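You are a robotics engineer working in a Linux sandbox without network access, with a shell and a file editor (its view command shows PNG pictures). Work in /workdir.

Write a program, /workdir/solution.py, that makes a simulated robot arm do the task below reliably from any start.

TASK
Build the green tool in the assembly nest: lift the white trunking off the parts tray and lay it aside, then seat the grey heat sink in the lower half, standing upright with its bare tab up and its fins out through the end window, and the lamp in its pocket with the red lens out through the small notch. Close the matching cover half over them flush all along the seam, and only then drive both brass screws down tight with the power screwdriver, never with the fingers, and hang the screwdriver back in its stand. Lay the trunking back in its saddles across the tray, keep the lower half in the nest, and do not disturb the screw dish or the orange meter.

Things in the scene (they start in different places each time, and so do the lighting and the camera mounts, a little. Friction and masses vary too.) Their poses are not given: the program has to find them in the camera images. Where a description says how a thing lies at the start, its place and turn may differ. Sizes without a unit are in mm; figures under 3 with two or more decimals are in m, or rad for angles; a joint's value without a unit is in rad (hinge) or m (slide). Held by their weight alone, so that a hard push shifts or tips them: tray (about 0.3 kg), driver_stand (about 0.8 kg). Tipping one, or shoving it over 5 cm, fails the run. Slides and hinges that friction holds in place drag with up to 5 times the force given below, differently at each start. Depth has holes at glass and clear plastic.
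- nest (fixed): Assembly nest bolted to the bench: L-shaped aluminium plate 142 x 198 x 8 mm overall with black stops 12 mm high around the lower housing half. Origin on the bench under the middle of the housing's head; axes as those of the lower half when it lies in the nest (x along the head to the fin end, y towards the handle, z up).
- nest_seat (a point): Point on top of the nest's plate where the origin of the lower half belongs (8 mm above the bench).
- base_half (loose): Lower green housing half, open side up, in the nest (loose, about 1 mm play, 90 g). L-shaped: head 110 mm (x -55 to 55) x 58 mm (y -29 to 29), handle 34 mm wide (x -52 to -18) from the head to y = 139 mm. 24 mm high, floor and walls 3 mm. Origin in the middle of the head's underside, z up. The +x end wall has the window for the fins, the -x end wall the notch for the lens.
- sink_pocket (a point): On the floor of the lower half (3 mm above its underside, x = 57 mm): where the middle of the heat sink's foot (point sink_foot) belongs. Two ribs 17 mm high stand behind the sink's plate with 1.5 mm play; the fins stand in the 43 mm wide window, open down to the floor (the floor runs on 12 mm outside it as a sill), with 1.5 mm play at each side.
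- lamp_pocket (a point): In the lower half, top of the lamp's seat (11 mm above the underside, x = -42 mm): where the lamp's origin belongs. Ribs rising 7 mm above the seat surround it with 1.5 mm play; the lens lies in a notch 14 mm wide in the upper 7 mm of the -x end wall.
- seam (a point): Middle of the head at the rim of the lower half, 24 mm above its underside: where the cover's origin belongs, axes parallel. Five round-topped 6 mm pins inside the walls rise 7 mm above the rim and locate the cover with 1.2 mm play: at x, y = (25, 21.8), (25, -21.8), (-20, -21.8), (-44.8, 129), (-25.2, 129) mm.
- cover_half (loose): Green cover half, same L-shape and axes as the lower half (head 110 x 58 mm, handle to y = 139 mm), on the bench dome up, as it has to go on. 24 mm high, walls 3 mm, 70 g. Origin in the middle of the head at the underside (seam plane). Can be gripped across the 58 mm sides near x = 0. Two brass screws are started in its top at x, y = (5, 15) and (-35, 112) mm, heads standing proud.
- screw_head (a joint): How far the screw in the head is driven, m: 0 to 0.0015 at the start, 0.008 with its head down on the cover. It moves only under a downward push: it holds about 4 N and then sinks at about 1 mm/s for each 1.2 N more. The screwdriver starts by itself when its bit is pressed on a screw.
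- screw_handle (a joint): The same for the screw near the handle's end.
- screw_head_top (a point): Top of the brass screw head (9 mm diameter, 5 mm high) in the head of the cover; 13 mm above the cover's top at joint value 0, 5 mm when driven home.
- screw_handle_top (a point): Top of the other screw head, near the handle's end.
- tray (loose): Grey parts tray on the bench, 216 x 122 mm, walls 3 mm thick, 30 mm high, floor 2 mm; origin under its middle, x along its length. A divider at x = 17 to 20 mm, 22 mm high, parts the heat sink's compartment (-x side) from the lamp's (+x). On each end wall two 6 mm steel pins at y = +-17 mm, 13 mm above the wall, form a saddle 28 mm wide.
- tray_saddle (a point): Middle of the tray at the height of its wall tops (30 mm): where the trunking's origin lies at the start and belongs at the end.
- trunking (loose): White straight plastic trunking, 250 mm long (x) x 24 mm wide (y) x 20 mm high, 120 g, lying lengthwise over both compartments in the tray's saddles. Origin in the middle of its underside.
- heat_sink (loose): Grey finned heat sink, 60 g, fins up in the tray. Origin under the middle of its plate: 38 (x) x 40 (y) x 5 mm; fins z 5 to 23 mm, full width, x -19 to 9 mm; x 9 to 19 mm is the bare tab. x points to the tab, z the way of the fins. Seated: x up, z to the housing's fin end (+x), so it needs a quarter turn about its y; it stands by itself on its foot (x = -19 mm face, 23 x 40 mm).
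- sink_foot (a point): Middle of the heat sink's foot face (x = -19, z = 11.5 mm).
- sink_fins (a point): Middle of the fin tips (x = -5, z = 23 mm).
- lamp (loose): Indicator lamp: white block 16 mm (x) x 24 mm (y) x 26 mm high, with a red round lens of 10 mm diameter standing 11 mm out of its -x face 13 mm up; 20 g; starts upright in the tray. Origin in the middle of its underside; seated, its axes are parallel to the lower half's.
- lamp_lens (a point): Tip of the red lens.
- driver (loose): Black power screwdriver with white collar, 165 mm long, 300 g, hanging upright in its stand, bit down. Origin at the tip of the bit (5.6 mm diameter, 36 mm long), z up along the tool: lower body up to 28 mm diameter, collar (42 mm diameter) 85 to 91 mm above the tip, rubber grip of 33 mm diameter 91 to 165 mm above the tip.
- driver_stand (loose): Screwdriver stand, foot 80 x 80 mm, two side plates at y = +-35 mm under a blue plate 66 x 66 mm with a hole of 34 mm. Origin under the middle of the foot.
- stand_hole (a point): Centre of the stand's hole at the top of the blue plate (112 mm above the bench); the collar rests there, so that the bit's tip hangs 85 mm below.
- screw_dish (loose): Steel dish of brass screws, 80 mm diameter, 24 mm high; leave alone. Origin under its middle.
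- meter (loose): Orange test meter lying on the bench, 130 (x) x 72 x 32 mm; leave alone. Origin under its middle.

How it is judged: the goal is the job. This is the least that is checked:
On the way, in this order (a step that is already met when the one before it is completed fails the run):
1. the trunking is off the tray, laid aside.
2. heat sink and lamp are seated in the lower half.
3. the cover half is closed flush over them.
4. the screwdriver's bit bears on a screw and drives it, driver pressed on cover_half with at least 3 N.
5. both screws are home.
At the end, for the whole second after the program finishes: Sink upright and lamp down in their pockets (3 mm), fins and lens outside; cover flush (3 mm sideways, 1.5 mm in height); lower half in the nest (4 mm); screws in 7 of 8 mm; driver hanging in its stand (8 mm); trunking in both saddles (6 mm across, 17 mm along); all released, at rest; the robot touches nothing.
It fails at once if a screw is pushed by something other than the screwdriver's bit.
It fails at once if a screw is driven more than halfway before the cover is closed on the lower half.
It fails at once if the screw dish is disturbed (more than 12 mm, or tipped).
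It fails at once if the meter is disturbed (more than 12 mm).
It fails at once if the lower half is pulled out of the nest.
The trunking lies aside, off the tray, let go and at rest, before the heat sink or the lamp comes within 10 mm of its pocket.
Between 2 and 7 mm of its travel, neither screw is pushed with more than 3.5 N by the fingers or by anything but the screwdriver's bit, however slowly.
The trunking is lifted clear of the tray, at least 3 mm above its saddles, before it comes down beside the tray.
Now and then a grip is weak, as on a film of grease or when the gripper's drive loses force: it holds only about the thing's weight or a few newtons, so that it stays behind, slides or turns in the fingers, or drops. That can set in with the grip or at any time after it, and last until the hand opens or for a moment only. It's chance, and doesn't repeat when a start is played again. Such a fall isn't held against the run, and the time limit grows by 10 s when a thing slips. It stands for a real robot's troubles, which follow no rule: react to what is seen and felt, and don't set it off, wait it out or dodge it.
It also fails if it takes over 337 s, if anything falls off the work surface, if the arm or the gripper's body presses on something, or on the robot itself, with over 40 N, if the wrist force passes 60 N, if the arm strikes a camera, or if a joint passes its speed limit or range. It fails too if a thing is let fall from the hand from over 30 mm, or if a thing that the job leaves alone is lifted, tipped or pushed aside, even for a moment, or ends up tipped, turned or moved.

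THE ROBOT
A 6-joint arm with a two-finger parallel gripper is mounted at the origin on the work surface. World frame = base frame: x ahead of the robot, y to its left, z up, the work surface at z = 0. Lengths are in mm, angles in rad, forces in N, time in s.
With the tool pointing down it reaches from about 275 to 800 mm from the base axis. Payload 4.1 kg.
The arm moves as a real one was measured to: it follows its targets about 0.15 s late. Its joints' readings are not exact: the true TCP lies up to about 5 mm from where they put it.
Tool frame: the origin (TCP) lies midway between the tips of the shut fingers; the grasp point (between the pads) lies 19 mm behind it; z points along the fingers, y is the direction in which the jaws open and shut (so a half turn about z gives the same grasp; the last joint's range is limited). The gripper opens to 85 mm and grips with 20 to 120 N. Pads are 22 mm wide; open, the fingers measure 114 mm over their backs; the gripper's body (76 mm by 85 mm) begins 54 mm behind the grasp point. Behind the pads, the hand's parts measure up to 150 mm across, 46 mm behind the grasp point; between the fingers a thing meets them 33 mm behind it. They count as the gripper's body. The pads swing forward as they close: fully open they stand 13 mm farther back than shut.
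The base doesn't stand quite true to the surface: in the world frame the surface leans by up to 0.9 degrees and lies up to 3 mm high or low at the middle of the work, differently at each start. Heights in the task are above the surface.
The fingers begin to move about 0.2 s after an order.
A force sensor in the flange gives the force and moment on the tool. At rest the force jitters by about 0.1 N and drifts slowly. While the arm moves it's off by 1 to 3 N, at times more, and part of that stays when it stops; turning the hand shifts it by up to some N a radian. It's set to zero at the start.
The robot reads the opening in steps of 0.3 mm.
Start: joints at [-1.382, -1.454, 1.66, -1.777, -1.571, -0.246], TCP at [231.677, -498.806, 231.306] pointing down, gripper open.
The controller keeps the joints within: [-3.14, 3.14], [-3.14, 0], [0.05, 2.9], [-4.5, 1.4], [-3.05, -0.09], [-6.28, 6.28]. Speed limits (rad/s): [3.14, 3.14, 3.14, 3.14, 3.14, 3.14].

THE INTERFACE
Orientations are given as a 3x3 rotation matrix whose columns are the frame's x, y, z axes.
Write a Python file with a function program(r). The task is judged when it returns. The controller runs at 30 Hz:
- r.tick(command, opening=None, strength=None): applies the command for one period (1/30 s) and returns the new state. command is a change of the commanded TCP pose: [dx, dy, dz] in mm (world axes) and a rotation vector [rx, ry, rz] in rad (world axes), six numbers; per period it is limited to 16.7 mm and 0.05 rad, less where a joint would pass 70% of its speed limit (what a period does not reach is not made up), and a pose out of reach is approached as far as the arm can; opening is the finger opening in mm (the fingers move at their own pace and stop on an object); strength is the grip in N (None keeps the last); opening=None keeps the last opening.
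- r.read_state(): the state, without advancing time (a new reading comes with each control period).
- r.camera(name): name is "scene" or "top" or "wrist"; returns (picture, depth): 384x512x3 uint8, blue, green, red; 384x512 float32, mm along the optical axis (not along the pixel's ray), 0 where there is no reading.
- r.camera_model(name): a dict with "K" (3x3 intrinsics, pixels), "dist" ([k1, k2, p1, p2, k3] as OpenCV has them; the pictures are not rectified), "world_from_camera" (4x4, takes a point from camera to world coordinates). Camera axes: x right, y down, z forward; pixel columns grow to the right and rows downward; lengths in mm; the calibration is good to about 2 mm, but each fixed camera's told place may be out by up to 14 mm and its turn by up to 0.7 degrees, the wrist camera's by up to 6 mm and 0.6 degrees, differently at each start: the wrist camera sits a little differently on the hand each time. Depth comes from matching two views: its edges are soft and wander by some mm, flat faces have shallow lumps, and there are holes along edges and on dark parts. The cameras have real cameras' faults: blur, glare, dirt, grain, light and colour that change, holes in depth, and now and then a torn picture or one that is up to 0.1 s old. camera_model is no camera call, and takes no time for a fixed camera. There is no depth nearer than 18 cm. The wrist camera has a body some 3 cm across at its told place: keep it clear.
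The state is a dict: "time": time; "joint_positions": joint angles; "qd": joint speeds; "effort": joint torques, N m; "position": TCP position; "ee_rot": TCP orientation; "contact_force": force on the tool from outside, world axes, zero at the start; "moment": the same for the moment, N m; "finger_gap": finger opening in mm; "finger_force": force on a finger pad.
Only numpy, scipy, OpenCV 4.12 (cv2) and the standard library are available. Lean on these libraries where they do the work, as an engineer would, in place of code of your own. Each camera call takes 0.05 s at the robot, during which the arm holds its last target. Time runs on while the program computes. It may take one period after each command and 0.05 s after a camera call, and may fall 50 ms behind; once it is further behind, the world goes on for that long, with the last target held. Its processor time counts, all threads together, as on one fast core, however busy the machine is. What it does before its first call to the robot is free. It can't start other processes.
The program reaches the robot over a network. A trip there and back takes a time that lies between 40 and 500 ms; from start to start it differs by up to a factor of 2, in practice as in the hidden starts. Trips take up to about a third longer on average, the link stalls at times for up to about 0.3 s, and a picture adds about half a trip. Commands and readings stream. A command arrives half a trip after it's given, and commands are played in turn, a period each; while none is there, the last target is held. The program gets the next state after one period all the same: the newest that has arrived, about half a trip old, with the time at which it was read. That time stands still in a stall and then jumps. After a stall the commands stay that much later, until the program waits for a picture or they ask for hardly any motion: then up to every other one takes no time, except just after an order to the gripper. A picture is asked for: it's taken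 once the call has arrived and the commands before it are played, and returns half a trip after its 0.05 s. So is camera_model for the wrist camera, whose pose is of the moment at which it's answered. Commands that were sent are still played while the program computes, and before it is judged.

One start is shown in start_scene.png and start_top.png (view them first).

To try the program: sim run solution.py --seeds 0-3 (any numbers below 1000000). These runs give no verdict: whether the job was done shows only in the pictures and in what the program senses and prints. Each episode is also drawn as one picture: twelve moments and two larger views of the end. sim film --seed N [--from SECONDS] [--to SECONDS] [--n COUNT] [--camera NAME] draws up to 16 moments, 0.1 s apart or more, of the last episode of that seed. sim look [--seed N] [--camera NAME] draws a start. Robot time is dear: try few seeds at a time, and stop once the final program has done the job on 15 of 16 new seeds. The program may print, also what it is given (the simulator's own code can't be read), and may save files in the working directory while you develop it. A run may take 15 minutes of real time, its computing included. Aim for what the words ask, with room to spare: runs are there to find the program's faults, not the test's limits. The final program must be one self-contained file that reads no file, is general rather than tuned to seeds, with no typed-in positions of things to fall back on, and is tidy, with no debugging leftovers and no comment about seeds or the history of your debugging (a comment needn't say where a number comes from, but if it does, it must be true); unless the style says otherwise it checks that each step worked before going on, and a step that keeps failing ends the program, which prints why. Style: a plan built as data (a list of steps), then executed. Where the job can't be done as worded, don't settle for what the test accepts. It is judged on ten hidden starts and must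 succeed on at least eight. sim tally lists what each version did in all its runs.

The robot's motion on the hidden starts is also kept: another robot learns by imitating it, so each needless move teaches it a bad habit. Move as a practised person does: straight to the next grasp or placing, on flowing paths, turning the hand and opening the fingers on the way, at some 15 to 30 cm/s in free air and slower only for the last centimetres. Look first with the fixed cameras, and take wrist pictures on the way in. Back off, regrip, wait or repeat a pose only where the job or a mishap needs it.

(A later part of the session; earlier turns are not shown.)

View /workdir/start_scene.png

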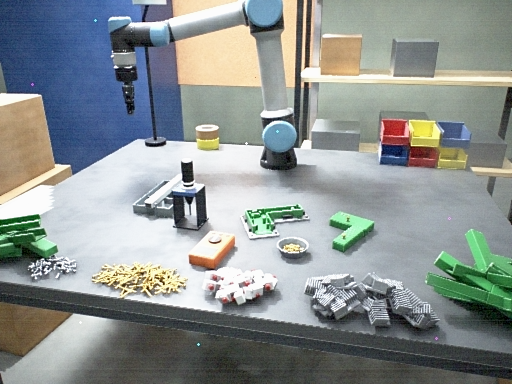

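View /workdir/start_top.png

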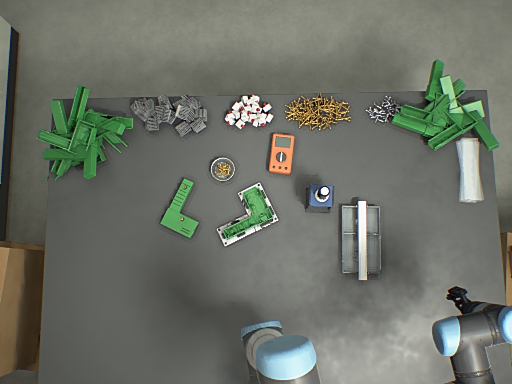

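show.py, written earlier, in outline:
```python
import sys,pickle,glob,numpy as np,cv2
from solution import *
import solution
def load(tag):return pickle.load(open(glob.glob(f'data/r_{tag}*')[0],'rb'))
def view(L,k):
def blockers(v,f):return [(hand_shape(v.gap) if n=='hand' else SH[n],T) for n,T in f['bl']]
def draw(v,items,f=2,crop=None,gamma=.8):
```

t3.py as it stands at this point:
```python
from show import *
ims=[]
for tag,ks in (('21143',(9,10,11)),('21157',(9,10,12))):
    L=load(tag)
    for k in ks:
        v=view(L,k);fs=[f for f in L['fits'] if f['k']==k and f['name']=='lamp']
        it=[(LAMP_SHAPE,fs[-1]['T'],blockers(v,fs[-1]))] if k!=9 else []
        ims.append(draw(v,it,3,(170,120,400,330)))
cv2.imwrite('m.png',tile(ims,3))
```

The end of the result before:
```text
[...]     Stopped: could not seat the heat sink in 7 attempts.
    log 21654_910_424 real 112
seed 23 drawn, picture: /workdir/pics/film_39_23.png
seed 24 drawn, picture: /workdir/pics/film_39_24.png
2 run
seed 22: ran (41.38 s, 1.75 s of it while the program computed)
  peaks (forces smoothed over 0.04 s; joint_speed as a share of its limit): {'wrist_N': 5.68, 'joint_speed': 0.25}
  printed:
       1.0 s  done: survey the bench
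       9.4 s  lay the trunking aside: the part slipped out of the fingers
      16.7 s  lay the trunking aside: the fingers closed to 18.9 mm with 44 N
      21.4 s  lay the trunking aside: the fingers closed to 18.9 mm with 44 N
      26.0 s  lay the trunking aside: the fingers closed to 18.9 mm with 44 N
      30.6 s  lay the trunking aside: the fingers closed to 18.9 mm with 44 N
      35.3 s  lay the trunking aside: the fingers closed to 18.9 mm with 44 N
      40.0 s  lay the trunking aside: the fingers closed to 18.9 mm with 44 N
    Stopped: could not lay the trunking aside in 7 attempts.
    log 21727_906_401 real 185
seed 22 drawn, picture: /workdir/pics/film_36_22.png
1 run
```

```bash
cd /workdir && python3 show.py 22210 | cut -c1-150 | awk '$1>14' | grep -v "depth\|q=0.[0-5]" | head -150; cat > t3.py <<'E'
from show import *
ims=[]
for tag,ks in (('21727',(2,4,5)),('21654',(5,)),('22210',(5,6,7,8,9,10,11,12))):
    L=load(tag)
    for k in ks:
        v=view(L,k);im=draw(v,[],2,(130,60,400,330));cv2.putText(im,f"{tag} {k}",(5,20),0,.7,(0,255,255),2);ims.append(im)
cv2.imwrite('m.png',tile(ims,4))
E
python3 t3.py
```

```text
  14.4 look 3 tcp [471.14 368.28 131.67] normal [-0.23  0.47] z0 2.7 tilt [ 0.07 -0.08] shift [-1.15  0.86 -5.58  0.39]
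  14.4    fit trunking q=0.66 moved [-0.79  0.43 -0.   -0.01 -0.    0.11] at [463.52 260.41   3.52] -2.6
  14.4    fit tray q=0.93 moved [ 0.2   0.07 -1.03  0.03  0.02  0.  ] at [493.85 367.97   2.73] -2.8
  14.4    fit heat sink q=0.89 moved [-0.86  1.61 -0.   -0.    0.   -2.77] at [452.41 370.84   4.57] 97.2
  14.4    fit heat sink q=0.81 moved [ 0.62 -2.33 -0.    0.    0.   -2.78] at [453.66 360.96   4.66] -82.8
  14.4    fit lamp q=0.95 moved [-0.72 -0.71  0.   -0.    0.    0.57] at [549.19 373.2    4.94] 5.6
  16.4 go -> None gap 54.0
  17.0 look 4 tcp [446.76 414.09  58.82] normal [-0.7   0.19] z0 2.1 tilt [0.21 0.35] shift [-1.15  0.86 -5.58  0.39]
  17.0    fit heat sink q=0.82 moved [ 0.53 -0.28 -0.    0.   -0.    0.13] at [452.61 371.4    4.3 ] 97.4
  18.8 grip -> None gap 38.1
  21.0 go -> None gap 38.1
  25.4 press -> True gap 38.1
  25.4 lower -> -0.009685428714875344 gap 38.1
  25.9 release -> None gap 50.0
  25.9 turn_over -> None gap 50.0
  27.3 go -> None gap 54.0
  28.0 look 5 tcp [452.22 536.94 141.74] normal [-0.6   0.19] z0 1.8 tilt [0.26 0.33] shift [-1.15  0.86 -5.58  0.39]
  28.0    fit heat sink q=0.61 moved [ 0.09 -0.37 -0.   -0.01  0.    0.45] at [452.13 534.38  20.78] 163.4
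  28.0    fit heat sink q=0.60 moved [ 4.02  1.46  0.08  2.97  1.48 -2.58] at [450.64 531.93   6.53] 87.7
  28.0    fit heat sink q=0.63 moved [-4.83 -1.96  0.12 -3.35  0.05 -1.67] at [450.12 522.72   4.88] -91.3
  28.0    fit heat sink q=0.67 moved [ 2.5  -3.6   0.21 -0.27  0.3  -0.07] at [450.03 512.01   6.1 ] 179.5
  28.0    fit heat sink q=0.66 moved [ 4.18  3.65  0.29  0.55  0.64 -0.66] at [454.68 511.95   6.55] -0.9
  31.9 go -> None gap 56.1
  32.6 look 6 tcp [451.52 524.59  85.31] normal [-0.6  0.2] z0 1.7 tilt [0.26 0.32] shift [-1.15  0.86 -5.58  0.39]
  32.6    fit heat sink q=0.78 moved [-0.02  0.15 -0.   -0.    0.   -0.25] at [452.09 534.23  20.71] 162.2
  34.4 grip -> None gap 38.1
  36.9 XX DROP heat sink [532.28 141.48  88.92]
  37.1 go -> None gap 38.1
  37.9 look 7 tcp [553.02  40.15  87.24] normal [-0.68  0.52] z0 5.3 tilt [0.26 0.33] shift [-1.15  0.86 -5.58  0.39]
  37.9    fit heat sink q=0.72 moved [ 6.73 -0.1  -4.97 -0.23 -6.14  0.24] at [537.97  40.14  95.64] 179.3
  37.9    fit heat sink q=0.68 moved [-3.78 -0.35 -2.37  0.07  1.09  0.03] at [546.9   39.9   97.28] 32.5
  37.9    fit heat sink q=0.71 moved [-7.37  0.3   0.51  0.36 -8.62  0.3 ] at [548.46  40.62  94.32] 35.2
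  37.9    fit heat sink q=0.69 moved [-7.39  0.29 -4.94  0.12  1.31  0.3 ] at [549.67  40.66 103.6 ] 1.3
  37.9    fit heat sink q=0.63 moved [-10.55   0.13  -0.9    0.04   1.84   0.23] at [553.03  40.45 101.59] 0.6
  37.9    fit heat sink q=0.73 moved [  4.99   0.27 -10.8    0.01  -6.11   0.37] at [541.02  40.48  89.55] 178.7
  37.9    fit heat sink q=0.60 moved [-2.21 -0.27 -5.45 -0.1  -6.15  0.22] at [549.58  39.82  72.3 ] 179.0
  38.8 release -> None gap 50.6
  38.8 recover -> None gap 50.6
  40.0 go -> None gap 56.1
  40.6 look 8 tcp [529.53  40.38 245.06] normal [-0.67  0.51] z0 5.4 tilt [0.27 0.33] shift [-1.15  0.86 -5.58  0.39]
  40.6    fit heat sink q=0.73 moved [ 1.72  0.48 -0.    0.    0.   -0.49] at [607.65  29.22  25.37] 142.5
  40.6    fit heat sink q=0.62 moved [ 5.23 -0.68  0.   -0.    0.   -1.43] at [585.58  32.27  25.09] 142.6
  40.6    fit heat sink q=0.61 moved [ 1.9  -0.83 -0.02  1.5  -0.7   0.97] at [478.12  61.4   -4.25] -99.0
  40.6    fit heat sink q=0.61 moved [-0.62  0.72  0.01  1.02  2.28  3.85] at [470.05  56.6   -4.41] -161.1
  40.6    fit heat sink q=0.69 moved [-0.01  2.93  0.04  0.28 -3.38  5.58] at [478.38  71.63  -4.16] 85.7
  40.6    fit heat sink q=0.65 moved [-1.98 -0.13 -0.01 -2.17 -0.09  0.82] at [473.29  59.    -4.36] 0.8
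  40.6    fit heat sink q=0.63 moved [ 0.36 -0.9  -0.03  0.16  0.47 -0.69] at [478.04 129.8   17.37] -90.4
  40.6    fit heat sink q=0.63 moved [-0.36  0.9  -0.03 -0.16 -0.47 -0.69] at [478.04 129.8   17.37] 89.6
  40.6    fit heat sink q=0.65 moved [ 0.41 -1.58  0.1   0.85 -4.59 -0.57] at [460.81 132.75  -4.35] 90.1
  40.6    fit heat sink q=0.76 moved [ 0.62 -1.12  0.    0.85  2.32  0.04] at [480.15 101.73  -4.3 ] -89.5
  40.6    fit heat sink q=0.83 moved [ 5.37  2.17  0.04  4.62  0.38 -0.62] at [480.58 136.47  -2.03] -0.8
  40.6    fit heat sink q=0.65 moved [ 2.23  1.15  0.05 -0.56 -4.15  0.6 ] at [480.09 132.57  -2.31] 91.3
  40.6    fit heat sink q=0.71 moved [ 0.56 -1.1  -0.08 -1.7   1.89 -0.53] at [458.17 101.79  -6.78] -90.2
  40.6    fit heat sink q=0.69 moved [-0.77  2.91 -0.01  0.03  0.34 -0.21] at [460.5   31.79  23.77] 179.8
  40.6    fit heat sink q=0.69 moved [ 0.77 -2.91 -0.01 -0.03 -0.34 -0.21] at [460.5   31.79  23.77] -0.2
  40.6    fit heat sink q=0.76 moved [-5.77  2.04  0.06 -1.2  -0.18  3.77] at [459.21  31.13  23.92] 88.8
  40.6    fit heat sink q=0.63 moved [ 4.06  2.65  0.09 -0.14  1.64  1.28] at [452.35  23.04   4.41] -163.7
  40.6    fit heat sink q=0.64 moved [-0.48 -1.62  0.03  1.68  0.81 -0.26] at [463.95  35.13   3.53] -90.3
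  40.6    fit heat sink q=0.74 moved [-1.82 -1.78  0.06  0.22 -1.76  0.8 ] at [459.75  46.88   3.59] 0.8
  40.6    fit heat sink q=0.70 moved [ 1.2   2.29 -0.06 -0.66 -0.25  2.92] at [441.27  41.85   4.56] 92.9
  40.6    fit heat sink q=0.65 moved [ 3.75  3.46  0.01 -0.94  1.34  0.86] at [452.86  50.69   3.86] 160.9
  40.6    fit heat sink q=0.61 moved [ 5.04 -2.95 -0.02 -0.16  0.46  3.8 ] at [440.62  31.61   4.8 ] -86.2
  40.6    fit heat sink q=0.74 moved [ 0.67 -4.82 -0.08  1.15 -1.78  4.44] at [459.81  25.79   3.8 ] -0.6
  40.6    fit heat sink q=0.66 moved [ 2.06  1.62  0.02 -1.76 -0.25 -0.03] at [463.95  42.71   3.4 ] 90.0
  40.6    fit heat sink q=0.64 moved [ 2.92  3.84  0.1  -4.38  0.28 -1.85] at [481.81 134.27  -6.64] 88.2
  45.4 go -> None gap 56.1
  46.1 look 9 tcp [596.89  29.88  89.73] normal [-0.69  0.52] z0 5.8 tilt [0.27 0.32] shift [-1.15  0.86 -5.58  0.39]
  46.1    fit heat sink q=0.68 moved [-3.21 -3.2  -0.   -0.    0.   -0.11] at [612.14  29.82  25.  ] 142.8
  47.9 grip -> None gap 38.1
  51.3 go -> None gap 38.1
  52.0 look 10 tcp [552.99  40.15  87.19] normal [-0.67  0.51] z0 5.3 tilt [0.27 0.32] shift [-1.15  0.86 -5.58  0.39]
  52.0    fit heat sink q=0.67 moved [ 2.78 -0.18  0.83  0.09 -3.58  0.43] at [540.53  39.98  81.2 ] 171.4
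  52.0    fit lower half q=0.86 moved [-0.63  1.04  0.2   0.02  0.04 -1.2 ] at [505.    36.97  13.  ] -1.2
  54.9 press -> True gap 38.1
  55.0 lower -> 7.930339745581777 gap 38.1
  55.8 go -> None gap 38.1
  56.4 look 11 tcp [562.98  36.19  88.75] normal [-0.66  0.52] z0 5.5 tilt [0.27 0.32] shift [-1.15  0.86 -5.58  0.39]
  56.4    fit heat sink q=0.61 moved [ 0.04  0.07 -0.    0.   -0.01  0.19] at [550.17  36.32  83.45] 141.3
  56.4    fit heat sink q=0.60 moved [-0.07  0.07  0.14  0.08 -0.17  0.4 ] at [550.28  36.36  83.27] 142.8
  56.4    fit lower half q=0.86 moved [-0.27 -0.01 -0.04  0.04  0.06 -0.08] at [504.73  36.96  12.96] -1.3
  59.1 press -> True gap 38.1
  59.2 lower -> 8.459378806806477 gap 38.1
  61.1 go -> None gap 38.1
  64.2 press -> True gap 38.1
  64.2 lower -> -0.5871595100458283 gap 38.1
  64.7 release -> None gap 50.3
  64.7 recover -> None gap 50.3
  65.8 go -> None gap 54.0
  66.4 look 12 tcp [ 632.58 -289.52  149.24] normal [-0.62  0.67] z0 9.1 tilt [0.27 0.32] shift [-1.15  0.86 -5.58  0.39]
  66.4    fit heat sink q=0.70 moved [ 1.7  -2.7   0.05 -1.56  0.98 -1.84] at [ 632.12 -149.42    6.4 ] 47.5
  66.4    fit heat sink q=0.65 moved [ 7.4  -0.15  0.26  0.8  -4.87  4.27] at [ 624.86 -293.44   22.22] -150.6
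  69.2 go -> None gap 54.0
  69.9 look 13 tcp [ 622.22 -294.82   91.76] normal [-0.58  0.66] z0 8.9 tilt [0.27 0.32] shift [-1.15  0.86 -5.58  0.39]
  70.2 look 14 tcp [ 622.22 -294.81   91.75] normal [-0.58  0.66] z0 8.9 tilt [0.27 0.33] shift [-1.15  0.86 -5.58  0.39]
  70.2 recover -> None gap 54.0
  70.9 go -> None gap 54.0
  71.6 look 15 tcp [ 629.21 -290.97  148.99] normal [-0.62  0.67] z0 9.1 tilt [0.27 0.33] shift [-1.15  0.86 -5.58  0.39]
  71.6    fit heat sink q=0.64 moved [ 2.08  0.65 -0.07  2.19  2.2   3.78] at [ 628.14 -152.24    2.69] 2.2
  73.9 go -> None gap 54.0
  74.6 look 16 tcp [ 519.21 -290.98  147.96] normal [-0.59  0.7 ] z0 8.0 tilt [0.27 0.33] shift [-1.15  0.86 -5.58  0.39]
  76.5 go -> None gap 54.0
  77.1 look 17 tcp [ 629.19 -160.99  147.59] normal [-0.64  0.62] z0 7.8 tilt [0.27 0.33] shift [-1.15  0.86 -5.58  0.39]
  77.1    fit heat sink q=0.66 moved [ 3.15  0.05 -0.05  4.54 -0.81 -8.14] at [ 555.49 -169.45   10.74] 31.8
  77.1    fit heat sink q=0.67 moved [-1.05 -2.34 -0.06 -4.61  0.1  -2.84] at [ 546.62 -175.     10.84] -147.8
  77.1    fit heat sink q=0.64 moved [-0.82 -3.86  0.03 -1.24  0.3   0.27] at [ 643.42 -156.64   -3.8 ] 86.1
  80.7 go -> None gap 54.0
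  81.4 look 18 tcp [ 623.33 -417.05  150.67] normal [-0.58  0.72] z0 10.4 tilt [0.27 0.33] shift [-1.15  0.86 -5.58  0.39]
  83.0 go -> None gap 54.0
  83.6 look 19 tcp [ 697.86 -274.71  149.98] normal [-0.64  0.66] z0 9.6 tilt [0.27 0.33] shift [-1.15  0.86 -5.58  0.39]
  83.6    fit heat sink q=0.72 moved [ 0.21 -0.9   0.   -0.   -0.   -0.47] at [ 631.98 -288.5    32.04] -150.5
  83.6    fit heat sink q=0.70 moved [-0.21  0.83  0.   -0.    0.   -0.45] at [ 632.01 -288.56   32.04] 29.6
  85.8 go -> None gap 54.0
  86.5 look 20 tcp [ 594.08 -309.39   63.49] normal [-0.46  0.61] z0 8.4 tilt [0.27 0.33] shift [-1.15  0.86 -5.58  0.39]
  86.8 look 21 tcp [ 594.08 -309.4    63.49] normal [-0.47  0.61] z0 8.3 tilt [0.27 0.33] shift [-1.15  0.86 -5.58  0.39]
  86.8 recover -> None gap 54.0
  87.9 go -> None gap 54.0
  88.6 look 22 tcp [ 636.27 -285.96  148.43] normal [-0.6   0.69] z0 9.1 tilt [0.27 0.33] shift [-1.15  0.86 -5.58  0.39]
  91.2 go -> None gap 54.0
  91.9 look 23 tcp [ 526.28 -285.97  147.98] normal [-0.58  0.7 ] z0 8.0 tilt [0.27 0.33] shift [-1.15  0.86 -5.58  0.39]
  94.0 go -> None gap 54.0
  94.6 look 24 tcp [ 636.27 -155.96  147.56] normal [-0.65  0.62] z0 7.9 tilt [0.26 0.33] shift [-1.15  0.86 -5.58  0.39]
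  94.6    fit heat sink q=0.70 moved [-2.31 -2.77 -0.   -5.15 -0.31 -7.84] at [ 546.52 -174.95   11.26] -147.8
  97.9 go -> None gap 54.0
  98.6 look 25 tcp [ 627.74 -410.37  150.68] normal [-0.6   0.72] z0 10.3 tilt [0.26 0.33] shift [-1.15  0.86 -5.58  0.39]
 100.4 go -> None gap 54.0
 101.0 look 26 tcp [ 700.32 -268.36  150.03] normal [-0.64  0.65] z0 9.6 tilt [0.26 0.33] shift [-1.15  0.86 -5.58  0.39]
 101.0    fit heat sink q=0.65 moved [ -3.75  -1.87  -0.17   1.53   0.98 -11.79] at [ 646.99 -278.29   27.2 ] -152.4
 101.0 recover -> None gap 54.0
 102.2 go -> None gap 54.0
 102.9 look 27 tcp [ 636.28 -285.96  149.08] normal [-0.63  0.67] z0 9.1 tilt [0.26 0.33] shift [-1.15  0.86 -5.58  0.39]
 102.9    fit heat sink q=0.60 moved [ 0.38  0.24 -0.   -0.   -0.   -0.64] at [ 627.34 -292.16   28.08] 133.0
 102.9    fit heat sink q=0.61 moved [ 2.66 -1.75 -0.02 -0.92 -0.46  3.24] at [ 635.06 -141.65    3.96] 118.9
 106.1 go -> None gap 54.0
 106.8 look 28 tcp [ 526.28 -285.96  147.91] normal [-0.59  0.69] z0 8.0 tilt [0.26 0.33] shift [-1.15  0.86 -5.58  0.39]
 108.8 go -> None gap 54.0
 109.5 look 29 tcp [ 636.26 -155.96  147.61] normal [-0.64  0.62] z0 7.9 tilt [0.26 0.33] shift [-1.15  0.86 -5.58  0.39]
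 109.5    fit heat sink q=0.70 moved [-2.13 -2.91 -0.01 -4.49 -0.05 -7.82] at [ 546.71 -174.83   11.18] -147.8
 112.2 go -> None gap 54.0
 112.9 look 30 tcp [ 627.74 -410.38  150.72] normal [-0.58  0.72] z0 10.3 tilt [0.26 0.33] shift [-1.15  0.86 -5.58  0.39]
 114.9 go -> None gap 54.0
 115.5 look 31 tcp [ 700.32 -268.36  149.99] normal [-0.64  0.65] z0 9.6 tilt [0.26 0.33] shift [-1.15  0.86 -5.58  0.39]
 115.5    fit heat sink q=0.62 moved [-4.78 -0.57 -0.04 -2.81  1.64 -4.63] at [ 647.64 -279.85   33.5 ] -150.0
 118.0 go -> None gap 54.0
 118.6 look 32 tcp [ 666.67 -266.12   63.83] normal [-0.75  0.74] z0 9.1 tilt [0.26 0.33] shift [-1.15  0.86 -5.58  0.39]
 118.9 look 33 tcp [ 666.66 -266.12   63.83] normal [-0.75  0.73] z0 9.1 tilt [0.26 0.33] shift [-1.15  0.86 -5.58  0.39]
```

View /workdir/m.png

View /workdir/pics/film_39_23.png

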